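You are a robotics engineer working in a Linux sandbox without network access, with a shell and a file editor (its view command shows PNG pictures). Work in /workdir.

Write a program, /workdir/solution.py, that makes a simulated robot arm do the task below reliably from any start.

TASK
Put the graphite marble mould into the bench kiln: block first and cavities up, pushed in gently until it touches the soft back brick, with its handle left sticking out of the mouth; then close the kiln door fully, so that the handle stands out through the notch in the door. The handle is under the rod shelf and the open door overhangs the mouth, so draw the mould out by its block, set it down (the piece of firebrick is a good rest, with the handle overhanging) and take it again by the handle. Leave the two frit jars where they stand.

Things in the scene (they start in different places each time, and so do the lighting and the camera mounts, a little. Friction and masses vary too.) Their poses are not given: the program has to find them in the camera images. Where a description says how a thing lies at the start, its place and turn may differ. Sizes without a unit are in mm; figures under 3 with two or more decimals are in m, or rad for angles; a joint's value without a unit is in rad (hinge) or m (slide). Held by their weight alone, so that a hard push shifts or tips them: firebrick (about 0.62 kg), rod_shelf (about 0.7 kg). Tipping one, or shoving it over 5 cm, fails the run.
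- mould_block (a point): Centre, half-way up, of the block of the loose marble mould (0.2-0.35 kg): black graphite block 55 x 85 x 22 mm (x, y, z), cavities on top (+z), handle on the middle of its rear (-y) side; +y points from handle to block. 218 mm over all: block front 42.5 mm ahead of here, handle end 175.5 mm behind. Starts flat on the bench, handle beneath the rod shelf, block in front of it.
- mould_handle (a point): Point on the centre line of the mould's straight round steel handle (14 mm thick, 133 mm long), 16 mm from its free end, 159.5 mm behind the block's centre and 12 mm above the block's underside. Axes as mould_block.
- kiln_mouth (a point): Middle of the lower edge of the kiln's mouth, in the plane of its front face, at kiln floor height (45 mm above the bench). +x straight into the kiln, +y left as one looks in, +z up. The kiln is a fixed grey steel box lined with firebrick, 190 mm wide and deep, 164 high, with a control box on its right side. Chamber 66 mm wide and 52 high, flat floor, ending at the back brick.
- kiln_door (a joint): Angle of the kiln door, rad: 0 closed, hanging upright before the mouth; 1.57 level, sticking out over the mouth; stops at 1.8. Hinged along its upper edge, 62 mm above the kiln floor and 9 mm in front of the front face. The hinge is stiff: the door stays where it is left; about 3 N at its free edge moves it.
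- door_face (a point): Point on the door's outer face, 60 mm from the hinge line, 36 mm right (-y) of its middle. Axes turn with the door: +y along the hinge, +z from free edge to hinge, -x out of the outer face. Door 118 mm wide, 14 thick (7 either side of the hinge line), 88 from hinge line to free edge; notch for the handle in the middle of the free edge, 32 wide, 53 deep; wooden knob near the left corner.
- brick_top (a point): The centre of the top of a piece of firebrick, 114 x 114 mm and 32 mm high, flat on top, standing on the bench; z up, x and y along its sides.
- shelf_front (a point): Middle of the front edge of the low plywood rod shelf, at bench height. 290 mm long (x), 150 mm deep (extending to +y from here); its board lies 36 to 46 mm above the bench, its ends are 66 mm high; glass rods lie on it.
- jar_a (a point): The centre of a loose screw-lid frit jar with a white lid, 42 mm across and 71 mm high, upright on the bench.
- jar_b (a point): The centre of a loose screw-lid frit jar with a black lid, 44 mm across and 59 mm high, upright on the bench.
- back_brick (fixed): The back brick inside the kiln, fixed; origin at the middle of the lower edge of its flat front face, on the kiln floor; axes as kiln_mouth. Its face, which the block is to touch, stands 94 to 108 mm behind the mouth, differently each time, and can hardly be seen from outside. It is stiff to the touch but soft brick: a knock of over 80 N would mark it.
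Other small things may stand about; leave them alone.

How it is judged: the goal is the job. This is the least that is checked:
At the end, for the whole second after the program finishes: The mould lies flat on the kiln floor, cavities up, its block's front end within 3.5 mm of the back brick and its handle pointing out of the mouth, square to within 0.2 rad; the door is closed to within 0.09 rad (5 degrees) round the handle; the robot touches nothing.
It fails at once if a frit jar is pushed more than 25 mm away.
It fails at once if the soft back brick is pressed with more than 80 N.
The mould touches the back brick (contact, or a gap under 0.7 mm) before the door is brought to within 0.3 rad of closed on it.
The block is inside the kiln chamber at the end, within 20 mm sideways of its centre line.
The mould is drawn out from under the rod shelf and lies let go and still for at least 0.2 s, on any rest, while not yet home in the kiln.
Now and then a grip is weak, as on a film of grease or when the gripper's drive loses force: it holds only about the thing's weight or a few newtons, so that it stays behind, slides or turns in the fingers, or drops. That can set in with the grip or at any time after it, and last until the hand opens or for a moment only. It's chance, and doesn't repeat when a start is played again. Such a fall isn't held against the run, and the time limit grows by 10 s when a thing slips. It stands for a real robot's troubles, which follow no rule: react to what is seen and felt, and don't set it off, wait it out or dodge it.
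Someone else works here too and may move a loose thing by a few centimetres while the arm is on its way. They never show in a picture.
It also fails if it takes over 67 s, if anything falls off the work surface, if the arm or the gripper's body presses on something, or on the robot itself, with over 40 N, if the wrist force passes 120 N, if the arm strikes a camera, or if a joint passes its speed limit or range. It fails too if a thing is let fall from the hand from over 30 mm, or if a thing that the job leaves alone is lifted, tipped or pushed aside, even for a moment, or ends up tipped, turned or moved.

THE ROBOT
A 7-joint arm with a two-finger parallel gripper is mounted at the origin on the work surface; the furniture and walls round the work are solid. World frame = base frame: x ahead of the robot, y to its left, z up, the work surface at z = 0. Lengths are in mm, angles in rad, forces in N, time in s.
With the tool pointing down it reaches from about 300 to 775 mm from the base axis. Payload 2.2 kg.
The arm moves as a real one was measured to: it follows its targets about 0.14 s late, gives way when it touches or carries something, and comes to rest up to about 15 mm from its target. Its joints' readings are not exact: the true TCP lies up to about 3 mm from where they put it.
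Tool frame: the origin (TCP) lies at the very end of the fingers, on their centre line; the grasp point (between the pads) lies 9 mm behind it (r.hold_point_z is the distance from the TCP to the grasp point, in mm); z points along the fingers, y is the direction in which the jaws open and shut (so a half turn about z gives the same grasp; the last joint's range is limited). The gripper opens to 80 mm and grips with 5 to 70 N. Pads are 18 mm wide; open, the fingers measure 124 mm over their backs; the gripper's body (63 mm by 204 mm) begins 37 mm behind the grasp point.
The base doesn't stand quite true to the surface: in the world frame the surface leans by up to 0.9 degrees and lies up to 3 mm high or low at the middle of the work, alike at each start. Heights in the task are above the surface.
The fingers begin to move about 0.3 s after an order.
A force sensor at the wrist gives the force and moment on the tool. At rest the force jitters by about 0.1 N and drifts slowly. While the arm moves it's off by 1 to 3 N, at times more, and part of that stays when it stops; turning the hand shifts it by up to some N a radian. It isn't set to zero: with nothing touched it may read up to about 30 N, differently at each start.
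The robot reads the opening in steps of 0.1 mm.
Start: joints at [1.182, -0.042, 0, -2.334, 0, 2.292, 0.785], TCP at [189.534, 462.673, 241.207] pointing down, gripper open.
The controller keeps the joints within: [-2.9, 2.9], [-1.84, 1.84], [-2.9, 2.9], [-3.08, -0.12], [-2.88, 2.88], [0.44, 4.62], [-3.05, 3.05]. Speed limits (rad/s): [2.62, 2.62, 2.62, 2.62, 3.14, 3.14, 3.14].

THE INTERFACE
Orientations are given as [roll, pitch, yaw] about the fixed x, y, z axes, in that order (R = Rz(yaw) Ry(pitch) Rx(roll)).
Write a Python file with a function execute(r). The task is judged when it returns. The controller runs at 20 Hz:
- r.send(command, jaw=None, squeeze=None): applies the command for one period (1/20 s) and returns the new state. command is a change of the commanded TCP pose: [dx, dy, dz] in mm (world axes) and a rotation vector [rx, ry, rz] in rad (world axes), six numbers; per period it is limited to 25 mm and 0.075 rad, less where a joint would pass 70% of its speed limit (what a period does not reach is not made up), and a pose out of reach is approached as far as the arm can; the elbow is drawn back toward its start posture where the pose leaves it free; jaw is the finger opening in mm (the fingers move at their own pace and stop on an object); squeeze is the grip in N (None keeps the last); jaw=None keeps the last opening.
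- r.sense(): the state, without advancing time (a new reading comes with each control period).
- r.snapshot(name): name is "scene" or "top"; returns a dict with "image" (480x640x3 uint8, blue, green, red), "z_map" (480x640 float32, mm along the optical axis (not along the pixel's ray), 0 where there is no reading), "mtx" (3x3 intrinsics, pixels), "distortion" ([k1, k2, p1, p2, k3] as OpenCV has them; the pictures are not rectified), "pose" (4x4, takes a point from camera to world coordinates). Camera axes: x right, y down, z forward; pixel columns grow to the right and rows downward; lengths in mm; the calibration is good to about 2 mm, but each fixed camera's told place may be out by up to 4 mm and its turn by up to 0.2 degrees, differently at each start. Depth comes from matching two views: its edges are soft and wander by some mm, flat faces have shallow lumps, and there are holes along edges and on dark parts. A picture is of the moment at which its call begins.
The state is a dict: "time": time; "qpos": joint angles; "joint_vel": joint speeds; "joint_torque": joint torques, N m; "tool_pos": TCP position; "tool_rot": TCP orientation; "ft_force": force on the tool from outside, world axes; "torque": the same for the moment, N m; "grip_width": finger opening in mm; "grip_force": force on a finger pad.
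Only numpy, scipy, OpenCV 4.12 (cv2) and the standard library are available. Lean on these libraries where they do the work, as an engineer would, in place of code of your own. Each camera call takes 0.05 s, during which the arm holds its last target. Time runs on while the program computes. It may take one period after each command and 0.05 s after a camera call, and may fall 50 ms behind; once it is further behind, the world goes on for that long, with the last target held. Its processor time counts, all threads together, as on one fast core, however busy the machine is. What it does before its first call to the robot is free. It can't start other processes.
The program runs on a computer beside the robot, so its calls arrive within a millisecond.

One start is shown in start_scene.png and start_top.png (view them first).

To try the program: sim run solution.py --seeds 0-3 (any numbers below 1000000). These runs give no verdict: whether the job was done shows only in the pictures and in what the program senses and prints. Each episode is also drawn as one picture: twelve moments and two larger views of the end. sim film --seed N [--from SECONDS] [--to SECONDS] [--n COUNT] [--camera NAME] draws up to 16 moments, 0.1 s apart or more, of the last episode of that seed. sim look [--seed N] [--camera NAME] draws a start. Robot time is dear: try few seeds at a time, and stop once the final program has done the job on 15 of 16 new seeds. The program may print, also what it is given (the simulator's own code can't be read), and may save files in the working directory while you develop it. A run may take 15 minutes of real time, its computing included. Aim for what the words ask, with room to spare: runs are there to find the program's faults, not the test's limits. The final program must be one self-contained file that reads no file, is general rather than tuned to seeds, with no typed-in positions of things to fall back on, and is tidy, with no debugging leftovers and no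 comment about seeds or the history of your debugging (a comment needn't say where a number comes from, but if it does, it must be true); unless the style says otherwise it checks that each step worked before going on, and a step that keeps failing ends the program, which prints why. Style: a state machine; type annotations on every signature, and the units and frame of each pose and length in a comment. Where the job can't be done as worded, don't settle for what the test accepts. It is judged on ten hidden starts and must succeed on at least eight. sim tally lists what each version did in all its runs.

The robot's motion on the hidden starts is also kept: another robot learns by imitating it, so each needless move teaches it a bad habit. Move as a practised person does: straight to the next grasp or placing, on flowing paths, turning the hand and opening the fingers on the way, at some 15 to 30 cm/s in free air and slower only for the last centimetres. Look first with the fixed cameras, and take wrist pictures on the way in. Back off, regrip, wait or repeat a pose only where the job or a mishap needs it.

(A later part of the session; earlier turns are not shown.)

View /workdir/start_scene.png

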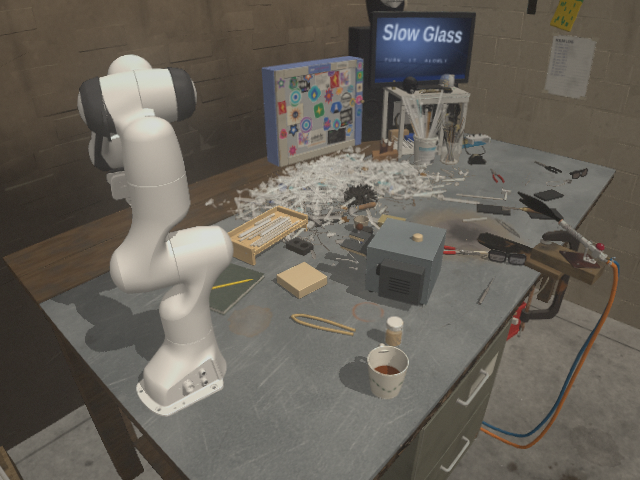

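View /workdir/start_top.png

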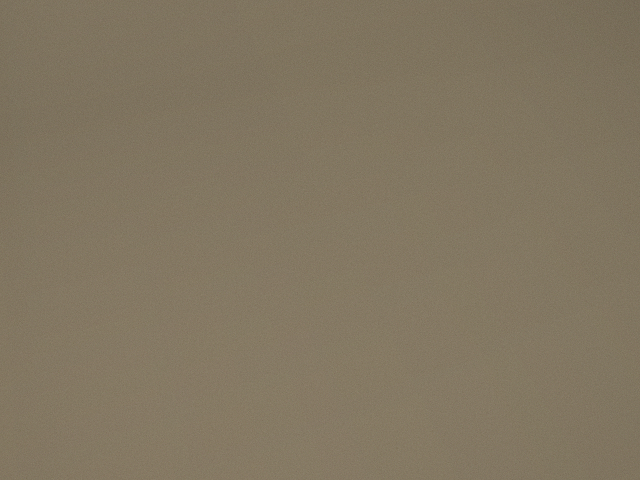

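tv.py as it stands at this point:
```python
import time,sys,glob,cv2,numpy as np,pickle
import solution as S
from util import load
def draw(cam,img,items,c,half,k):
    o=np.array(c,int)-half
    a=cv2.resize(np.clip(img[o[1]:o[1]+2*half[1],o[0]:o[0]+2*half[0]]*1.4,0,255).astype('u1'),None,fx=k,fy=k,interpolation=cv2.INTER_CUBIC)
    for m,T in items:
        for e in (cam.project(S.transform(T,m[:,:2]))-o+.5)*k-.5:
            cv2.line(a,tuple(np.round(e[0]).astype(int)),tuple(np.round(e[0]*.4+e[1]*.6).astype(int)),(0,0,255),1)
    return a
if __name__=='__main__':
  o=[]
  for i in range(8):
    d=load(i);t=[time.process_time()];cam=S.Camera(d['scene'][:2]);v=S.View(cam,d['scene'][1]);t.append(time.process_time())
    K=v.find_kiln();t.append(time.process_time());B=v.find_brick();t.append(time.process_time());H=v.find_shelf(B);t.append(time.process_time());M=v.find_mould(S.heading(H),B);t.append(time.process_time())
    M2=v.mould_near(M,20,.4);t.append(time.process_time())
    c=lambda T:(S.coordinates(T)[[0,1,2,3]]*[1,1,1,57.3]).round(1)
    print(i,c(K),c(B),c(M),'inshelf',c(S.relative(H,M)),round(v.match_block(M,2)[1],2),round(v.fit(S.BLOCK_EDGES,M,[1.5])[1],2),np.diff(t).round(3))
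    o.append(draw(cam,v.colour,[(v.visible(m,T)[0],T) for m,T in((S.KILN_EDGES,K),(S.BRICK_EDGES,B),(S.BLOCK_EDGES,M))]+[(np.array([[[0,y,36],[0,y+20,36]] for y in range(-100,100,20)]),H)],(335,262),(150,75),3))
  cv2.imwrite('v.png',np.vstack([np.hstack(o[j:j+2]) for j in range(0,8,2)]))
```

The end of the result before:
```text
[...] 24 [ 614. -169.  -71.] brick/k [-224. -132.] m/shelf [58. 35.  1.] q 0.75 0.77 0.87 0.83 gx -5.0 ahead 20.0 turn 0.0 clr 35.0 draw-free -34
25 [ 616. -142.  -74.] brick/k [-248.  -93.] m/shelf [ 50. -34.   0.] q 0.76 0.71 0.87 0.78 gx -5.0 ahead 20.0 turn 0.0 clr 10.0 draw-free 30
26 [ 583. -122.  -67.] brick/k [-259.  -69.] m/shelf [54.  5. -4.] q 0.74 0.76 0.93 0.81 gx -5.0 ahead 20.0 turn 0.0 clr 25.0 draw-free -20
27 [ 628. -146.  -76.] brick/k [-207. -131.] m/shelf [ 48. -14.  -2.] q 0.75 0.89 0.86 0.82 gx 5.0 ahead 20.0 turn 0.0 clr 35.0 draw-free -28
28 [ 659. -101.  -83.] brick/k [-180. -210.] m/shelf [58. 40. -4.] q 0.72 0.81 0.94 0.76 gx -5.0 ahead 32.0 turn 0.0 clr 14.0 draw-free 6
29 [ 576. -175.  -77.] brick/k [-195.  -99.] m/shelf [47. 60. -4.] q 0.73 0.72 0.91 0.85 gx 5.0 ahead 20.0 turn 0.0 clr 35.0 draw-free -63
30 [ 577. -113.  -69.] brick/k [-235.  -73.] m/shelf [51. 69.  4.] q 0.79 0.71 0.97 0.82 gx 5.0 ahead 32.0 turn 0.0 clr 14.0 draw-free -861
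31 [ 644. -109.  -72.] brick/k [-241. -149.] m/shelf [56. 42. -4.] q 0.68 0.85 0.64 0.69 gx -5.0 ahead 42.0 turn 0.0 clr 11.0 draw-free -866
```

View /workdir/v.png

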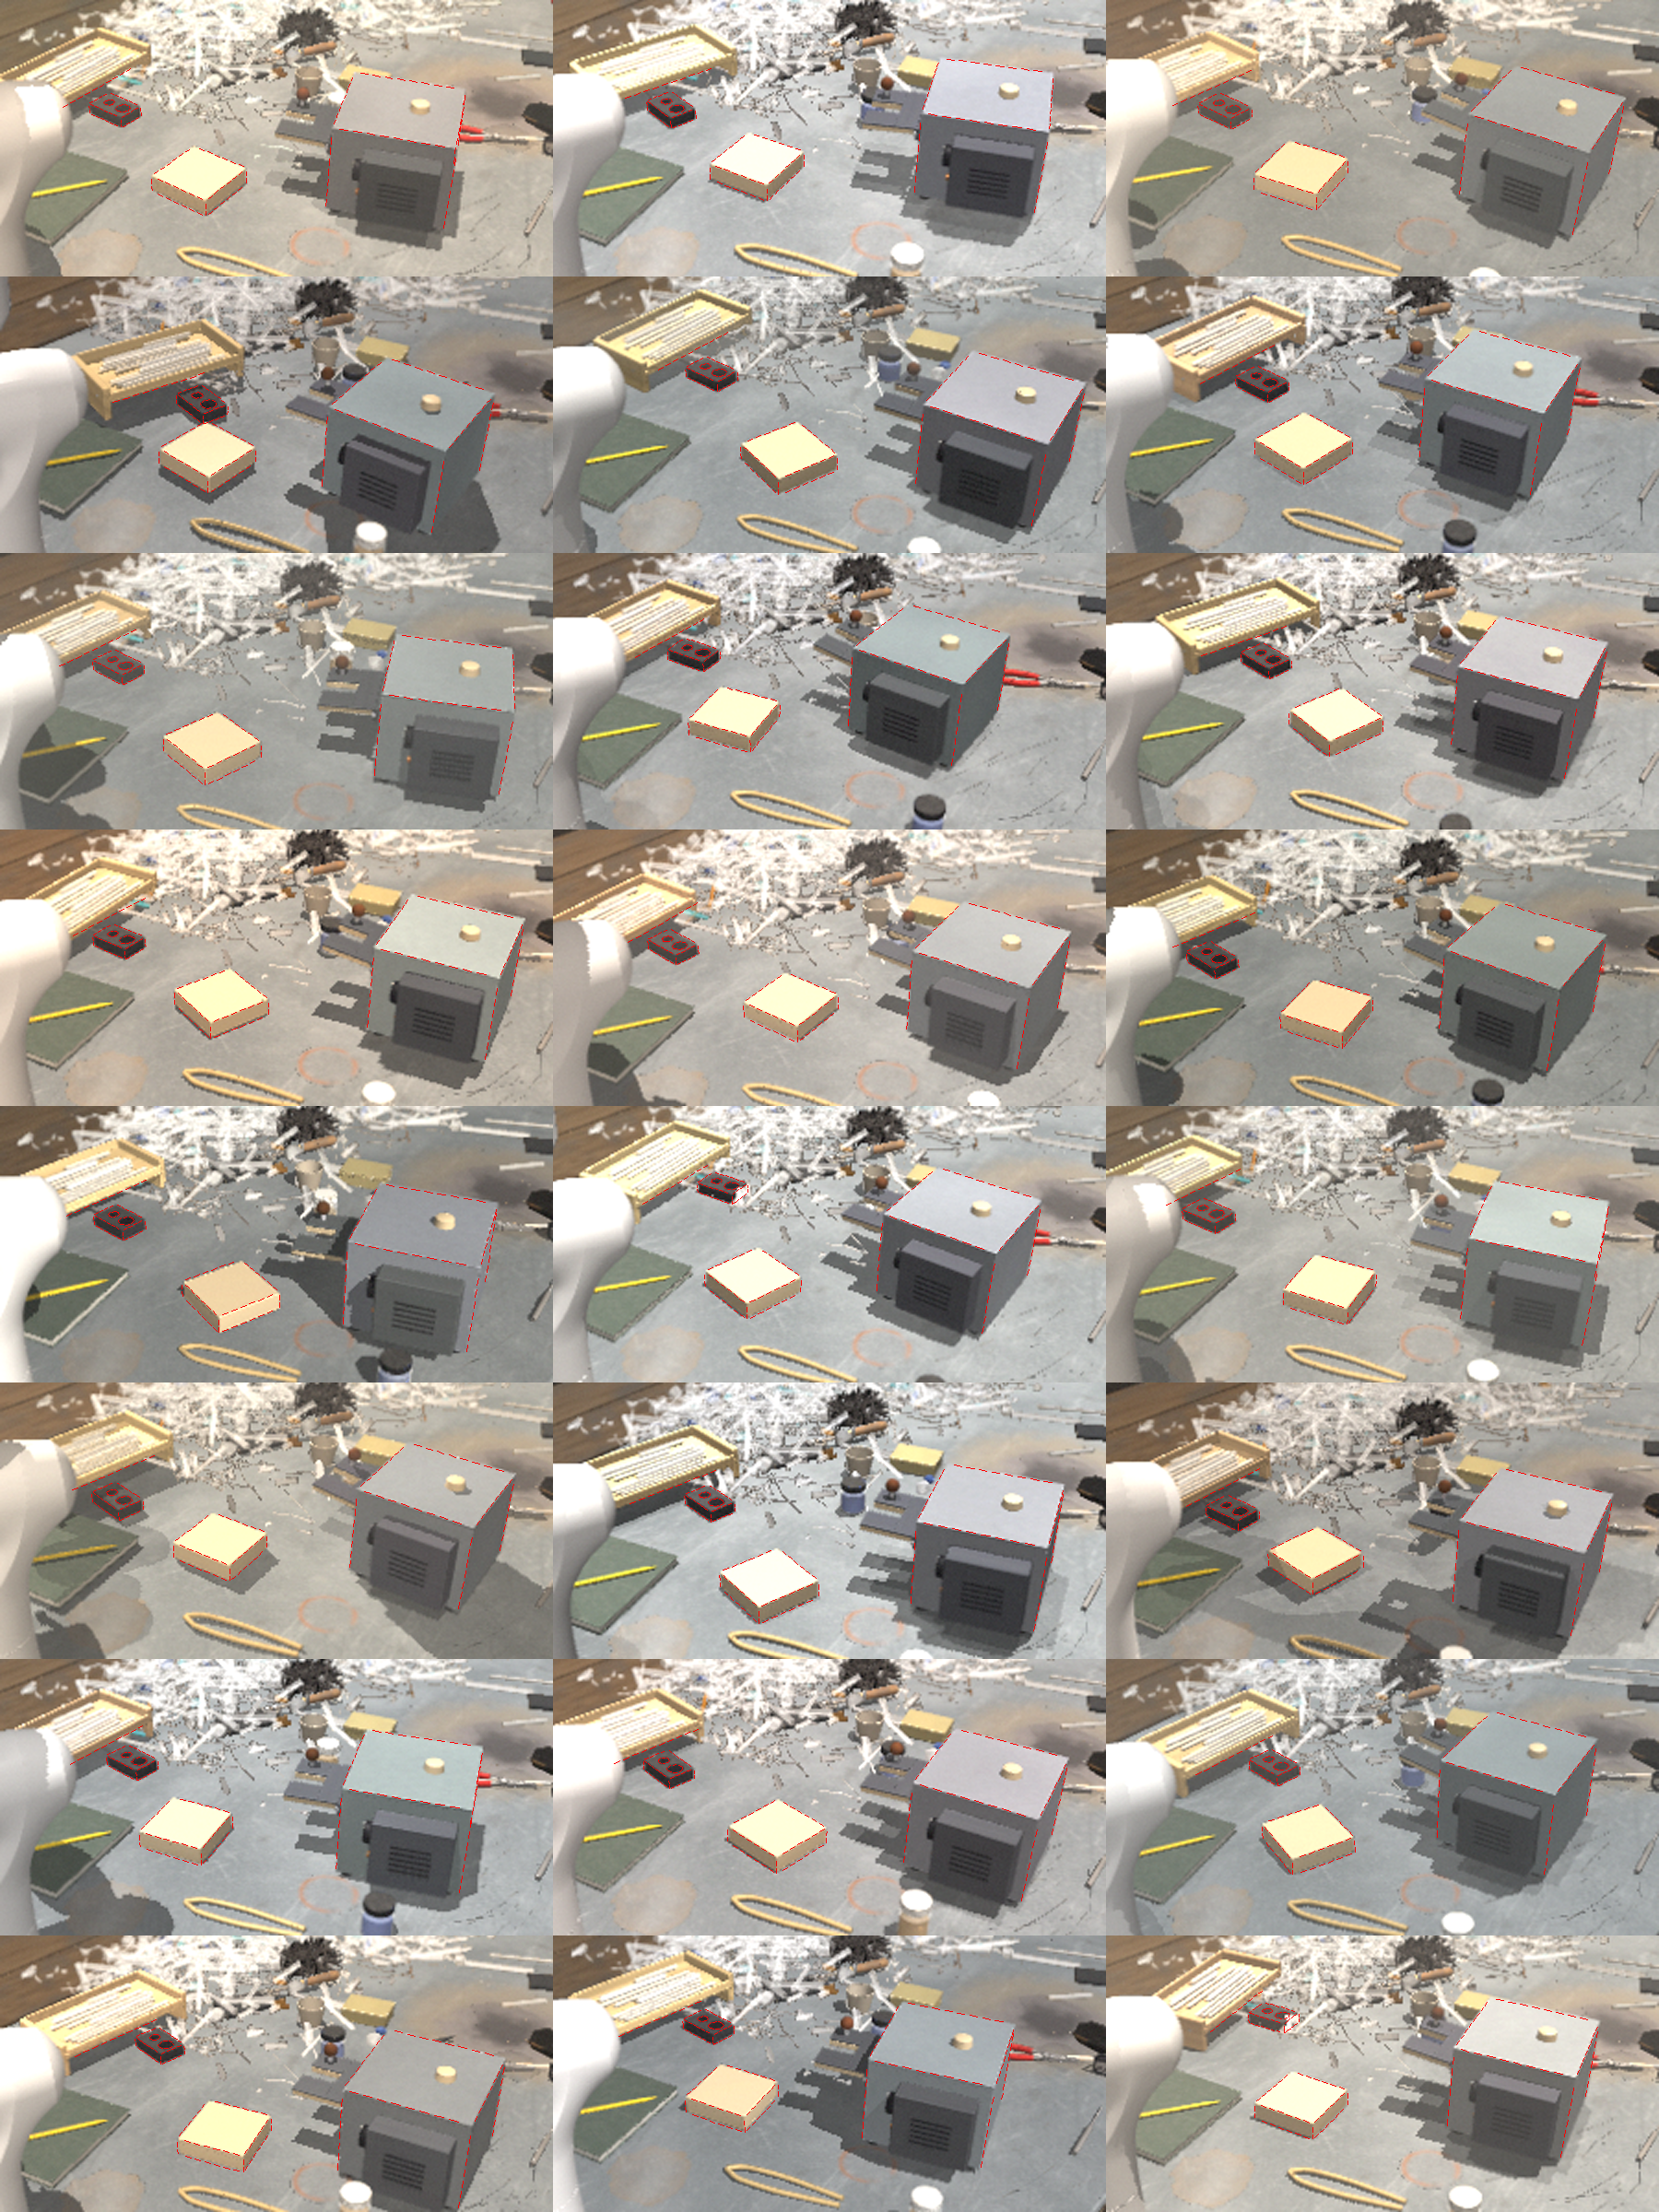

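```bash
cd /workdir; cat > t4.py <<'E'
from tv import *
from scipy.optimize import minimize
V=[]
for i in range(32):
    d=load(i);cam=S.Camera(d['scene'][:2]);v=S.View(cam,d['scene'][1]);V.append((v,v.find_kiln()))
def model(x):
    m=S.box_edges((x[0],x[1],30),(x[2],-95,x[3]),24);return m[m[:,:2,2].max(1)>31]
def stats(m,reach):
    R=[];W=[]
    for v,K in V:
        s=S.transform(np.linalg.inv(K),v.camera.eye);f=(m[:,2:4]@(s/np.linalg.norm(s))>.1).any(1)
        o,w=v.nearest_edges(*v.across(m,K),reach);R.append(o);W.append(w*f)
    return np.array(R),np.array(W)
x=np.array([53,-133,171,137.])
for reach in (3,2,1.5,1.5):
    def c(x): R,W=stats(model(x),reach);return -np.mean(W*np.exp(-(R/(reach/2))**2))
    o=minimize(c,x,method='Nelder-Mead',options=dict(maxfev=70,initial_simplex=np.vstack([x,x+np.eye(4)*3])));x=o.x;print(x.round(1),o.fun)
for m in (model(x),S.KILN_EDGES):
    R,W=stats(m,1.5)
    for k in range(0,len(m),2):
        if W[:,k].sum()>3: print(m[k,0].round(),m[k,1].round(),round(W[:,k].mean(),2),round(np.average(R[:,k],weights=W[:,k]),2),R[W[:,k]>0,k].std().round(2))
    print()
E
python3 t4.py
```

```bash
cd /workdir; cat solution.py harness.txt > dev.py; sim run dev.py --seeds 0-1
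```

```text
[  53.7 -133.4  172.4  137. ] -0.6852556102016218
[  53.6 -133.3  172.3  137. ] -0.651031404630621
[  53.7 -133.4  172.2  137. ] -0.6129597191771049
[  53.7 -133.5  172.3  137.1] -0.6133091658980897
[  61. -134.  137.] [  82. -134.  137.] 0.97 -0.06 0.12
[ 103. -134.  137.] [ 123. -134.  137.] 0.97 -0.02 0.12
[ 144. -134.  137.] [ 165. -134.  137.] 0.97 0.02 0.12
[ 82. -95. 137.] [103. -95. 137.] 0.88 0.06 0.41
[123. -95. 137.] [144. -95. 137.] 0.88 0.11 0.43
[  54. -131.  137.] [  54. -114.  137.] 0.87 0.18 0.19
[ 172. -131.  137.] [ 172. -114.  137.] 0.96 -0.09 0.42
[  54. -134.   36.] [  54. -134.   60.] 0.91 -0.12 0.33
[  54. -134.   84.] [  54. -134.  107.] 0.86 -0.16 0.34
[ 172. -134.   36.] [ 172. -134.   60.] 0.49 0.34 0.58
[ 172. -134.   84.] [ 172. -134.  107.] 0.57 0.33 0.5
[172. -95.  36.] [172. -95.  60.] 0.85 0.03 0.27
[172. -95.  84.] [172. -95. 107.] 0.85 0.03 0.26

[ 11. -95. 164.] [ 32. -95. 164.] 0.99 0.11 0.07
[ 53. -95. 164.] [ 74. -95. 164.] 0.99 0.12 0.06
[ 95. -95. 164.] [116. -95. 164.] 0.99 0.12 0.06
[137. -95. 164.] [158. -95. 164.] 0.99 0.14 0.09
[ 11.  95. 164.] [ 32.  95. 164.] 0.91 -0.4 0.3
[ 53.  95. 164.] [ 74.  95. 164.] 0.91 -0.43 0.22
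[ 95.  95. 164.] [116.  95. 164.] 0.93 -0.39 0.21
[137.  95. 164.] [158.  95. 164.] 0.96 -0.41 0.25
[  0. -84. 164.] [  0. -63. 164.] 0.99 0.02 0.18
[  0. -42. 164.] [  0. -21. 164.] 0.98 0.08 0.16
[  0.  -0. 164.] [  0.  21. 164.] 0.91 0.03 0.31
[  0.  42. 164.] [  0.  63. 164.] 0.95 0.04 0.28
[190. -84. 164.] [190. -63. 164.] 0.98 -0.07 0.2
[190. -42. 164.] [190. -21. 164.] 0.99 -0.04 0.14
[190.  -0. 164.] [190.  21. 164.] 0.99 -0.03 0.19
[190.  42. 164.] [190.  63. 164.] 0.99 -0.03 0.16
[  0. -95.  15.] [  0. -95.  35.] 0.83 -0.06 0.39
[  0. -95.  55.] [  0. -95.  75.] 0.78 -0.0 0.4
[  0. -95.  95.] [  0. -95. 115.] 0.85 0.07 0.32
[  0. -95. 135.] [  0. -95. 155.] 0.69 -0.26 0.44
[190. -95.  15.] [190. -95.  35.] 0.74 0.27 0.59
[190. -95.  55.] [190. -95.  75.] 0.61 -0.03 0.42
[190. -95.  95.] [190. -95. 115.] 0.61 -0.12 0.45
[190. -95. 135.] [190. -95. 155.] 0.67 -0.05 0.43
[190.  95.  35.] [190.  95.  55.] 0.85 0.04 0.31
[190.  95.  75.] [190.  95.  95.] 0.85 -0.01 0.18
[190.  95. 115.] [190.  95. 135.] 0.88 -0.02 0.2
```

```text
seed 0: ran (24.18 s, 0.33 s of it while the program computed)
  peaks (forces smoothed over 0.04 s; joint_speed as a share of its limit): {'wrist_N': 22.11, 'joint_speed': 0.42}
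  printed:
    kiln [643.6, -77.8, 0.0, -82.9] brick [464.8, 107.2, 0.0, -2.9] mould [525.1, 321.6, 0.0, -103.2] plane 7.3
    GRIP: the hand ran into something
     3.83 find_mould end: held/kiln [-372.1, -81.6, 24.8, -20.2, 0.3] hand/kiln [-416.7, -65.2, 27.1, -20.2, 0.3] w 80.0
    16.78 seat end: held/kiln [105.2, 1.6, 46.1, 0.2, -0.0] hand/kiln [-87.2, 0.8, 53.4, 0.2, -60.5] w 12.8
    The mould is home and the door is shut.
    0.8:[0.1, -0.0, -0.0] 1.3:[0.2, -0.1, -0.1] 1.9:[-1.0, 0.0, -0.3] 2.2:[-0.3, -0.0, -0.2] 4.4:[0.1, 0.2, -0.2] CORRECT[-0.  -0.   5.6] 10.0:[-3.2, -2.4, 0.2] 10.5:[-3.4, -2.9, -0.1] 11.1:[-3.3, -3.1, -0.0] 12.1:[-3.3, -4.2, -0.2] CORRECT[-4.2 -0.5 -0. ] 13.3:[5.9, -7.9, -2.1]
    door tip x -21.6 expected -22.9
    log 645574
seed 1: ran (21.83 s, 0.13 s of it while the program computed)
  peaks (forces smoothed over 0.04 s; joint_speed as a share of its limit): {'wrist_N': 19.18, 'joint_speed': 0.67}
  printed:
    kiln [620.8, -159.0, 0.0, -61.2] brick [436.5, -6.5, 0.0, 81.0] mould [456.5, 323.3, 0.0, -75.1] plane 6.0
    14.43 seat end: held/kiln [99.3, 2.1, 45.7, 0.2, -0.0] hand/kiln [-93.9, 1.5, 52.6, 0.2, -60.4] w 12.8
    The mould is home and the door is shut.
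    0.7:[-0.1, -0.0, -0.4] 1.3:[-0.0, -0.0, -0.0] 1.8:[-0.1, -0.1, -0.5] CORRECT[-0.  -0.   5.7] 7.8:[-1.1, -1.9, -0.3] 8.3:[-1.9, -2.1, -0.4] 8.9:[-1.9, -2.0, -0.6] 9.2:[-2.2, -2.0, -0.5] 10.3:[-2.0, -1.3, 0.9] CORRECT[-1.1 -0.6  0. ] 11.2:[1.7, -8.5, -1.0]
    door tip x -19.4 expected -22.9
    log 192557
seed 0 drawn, picture: /workdir/pics/film_38_0.png
seed 1 drawn, picture: /workdir/pics/film_38_1.png
2 run
```

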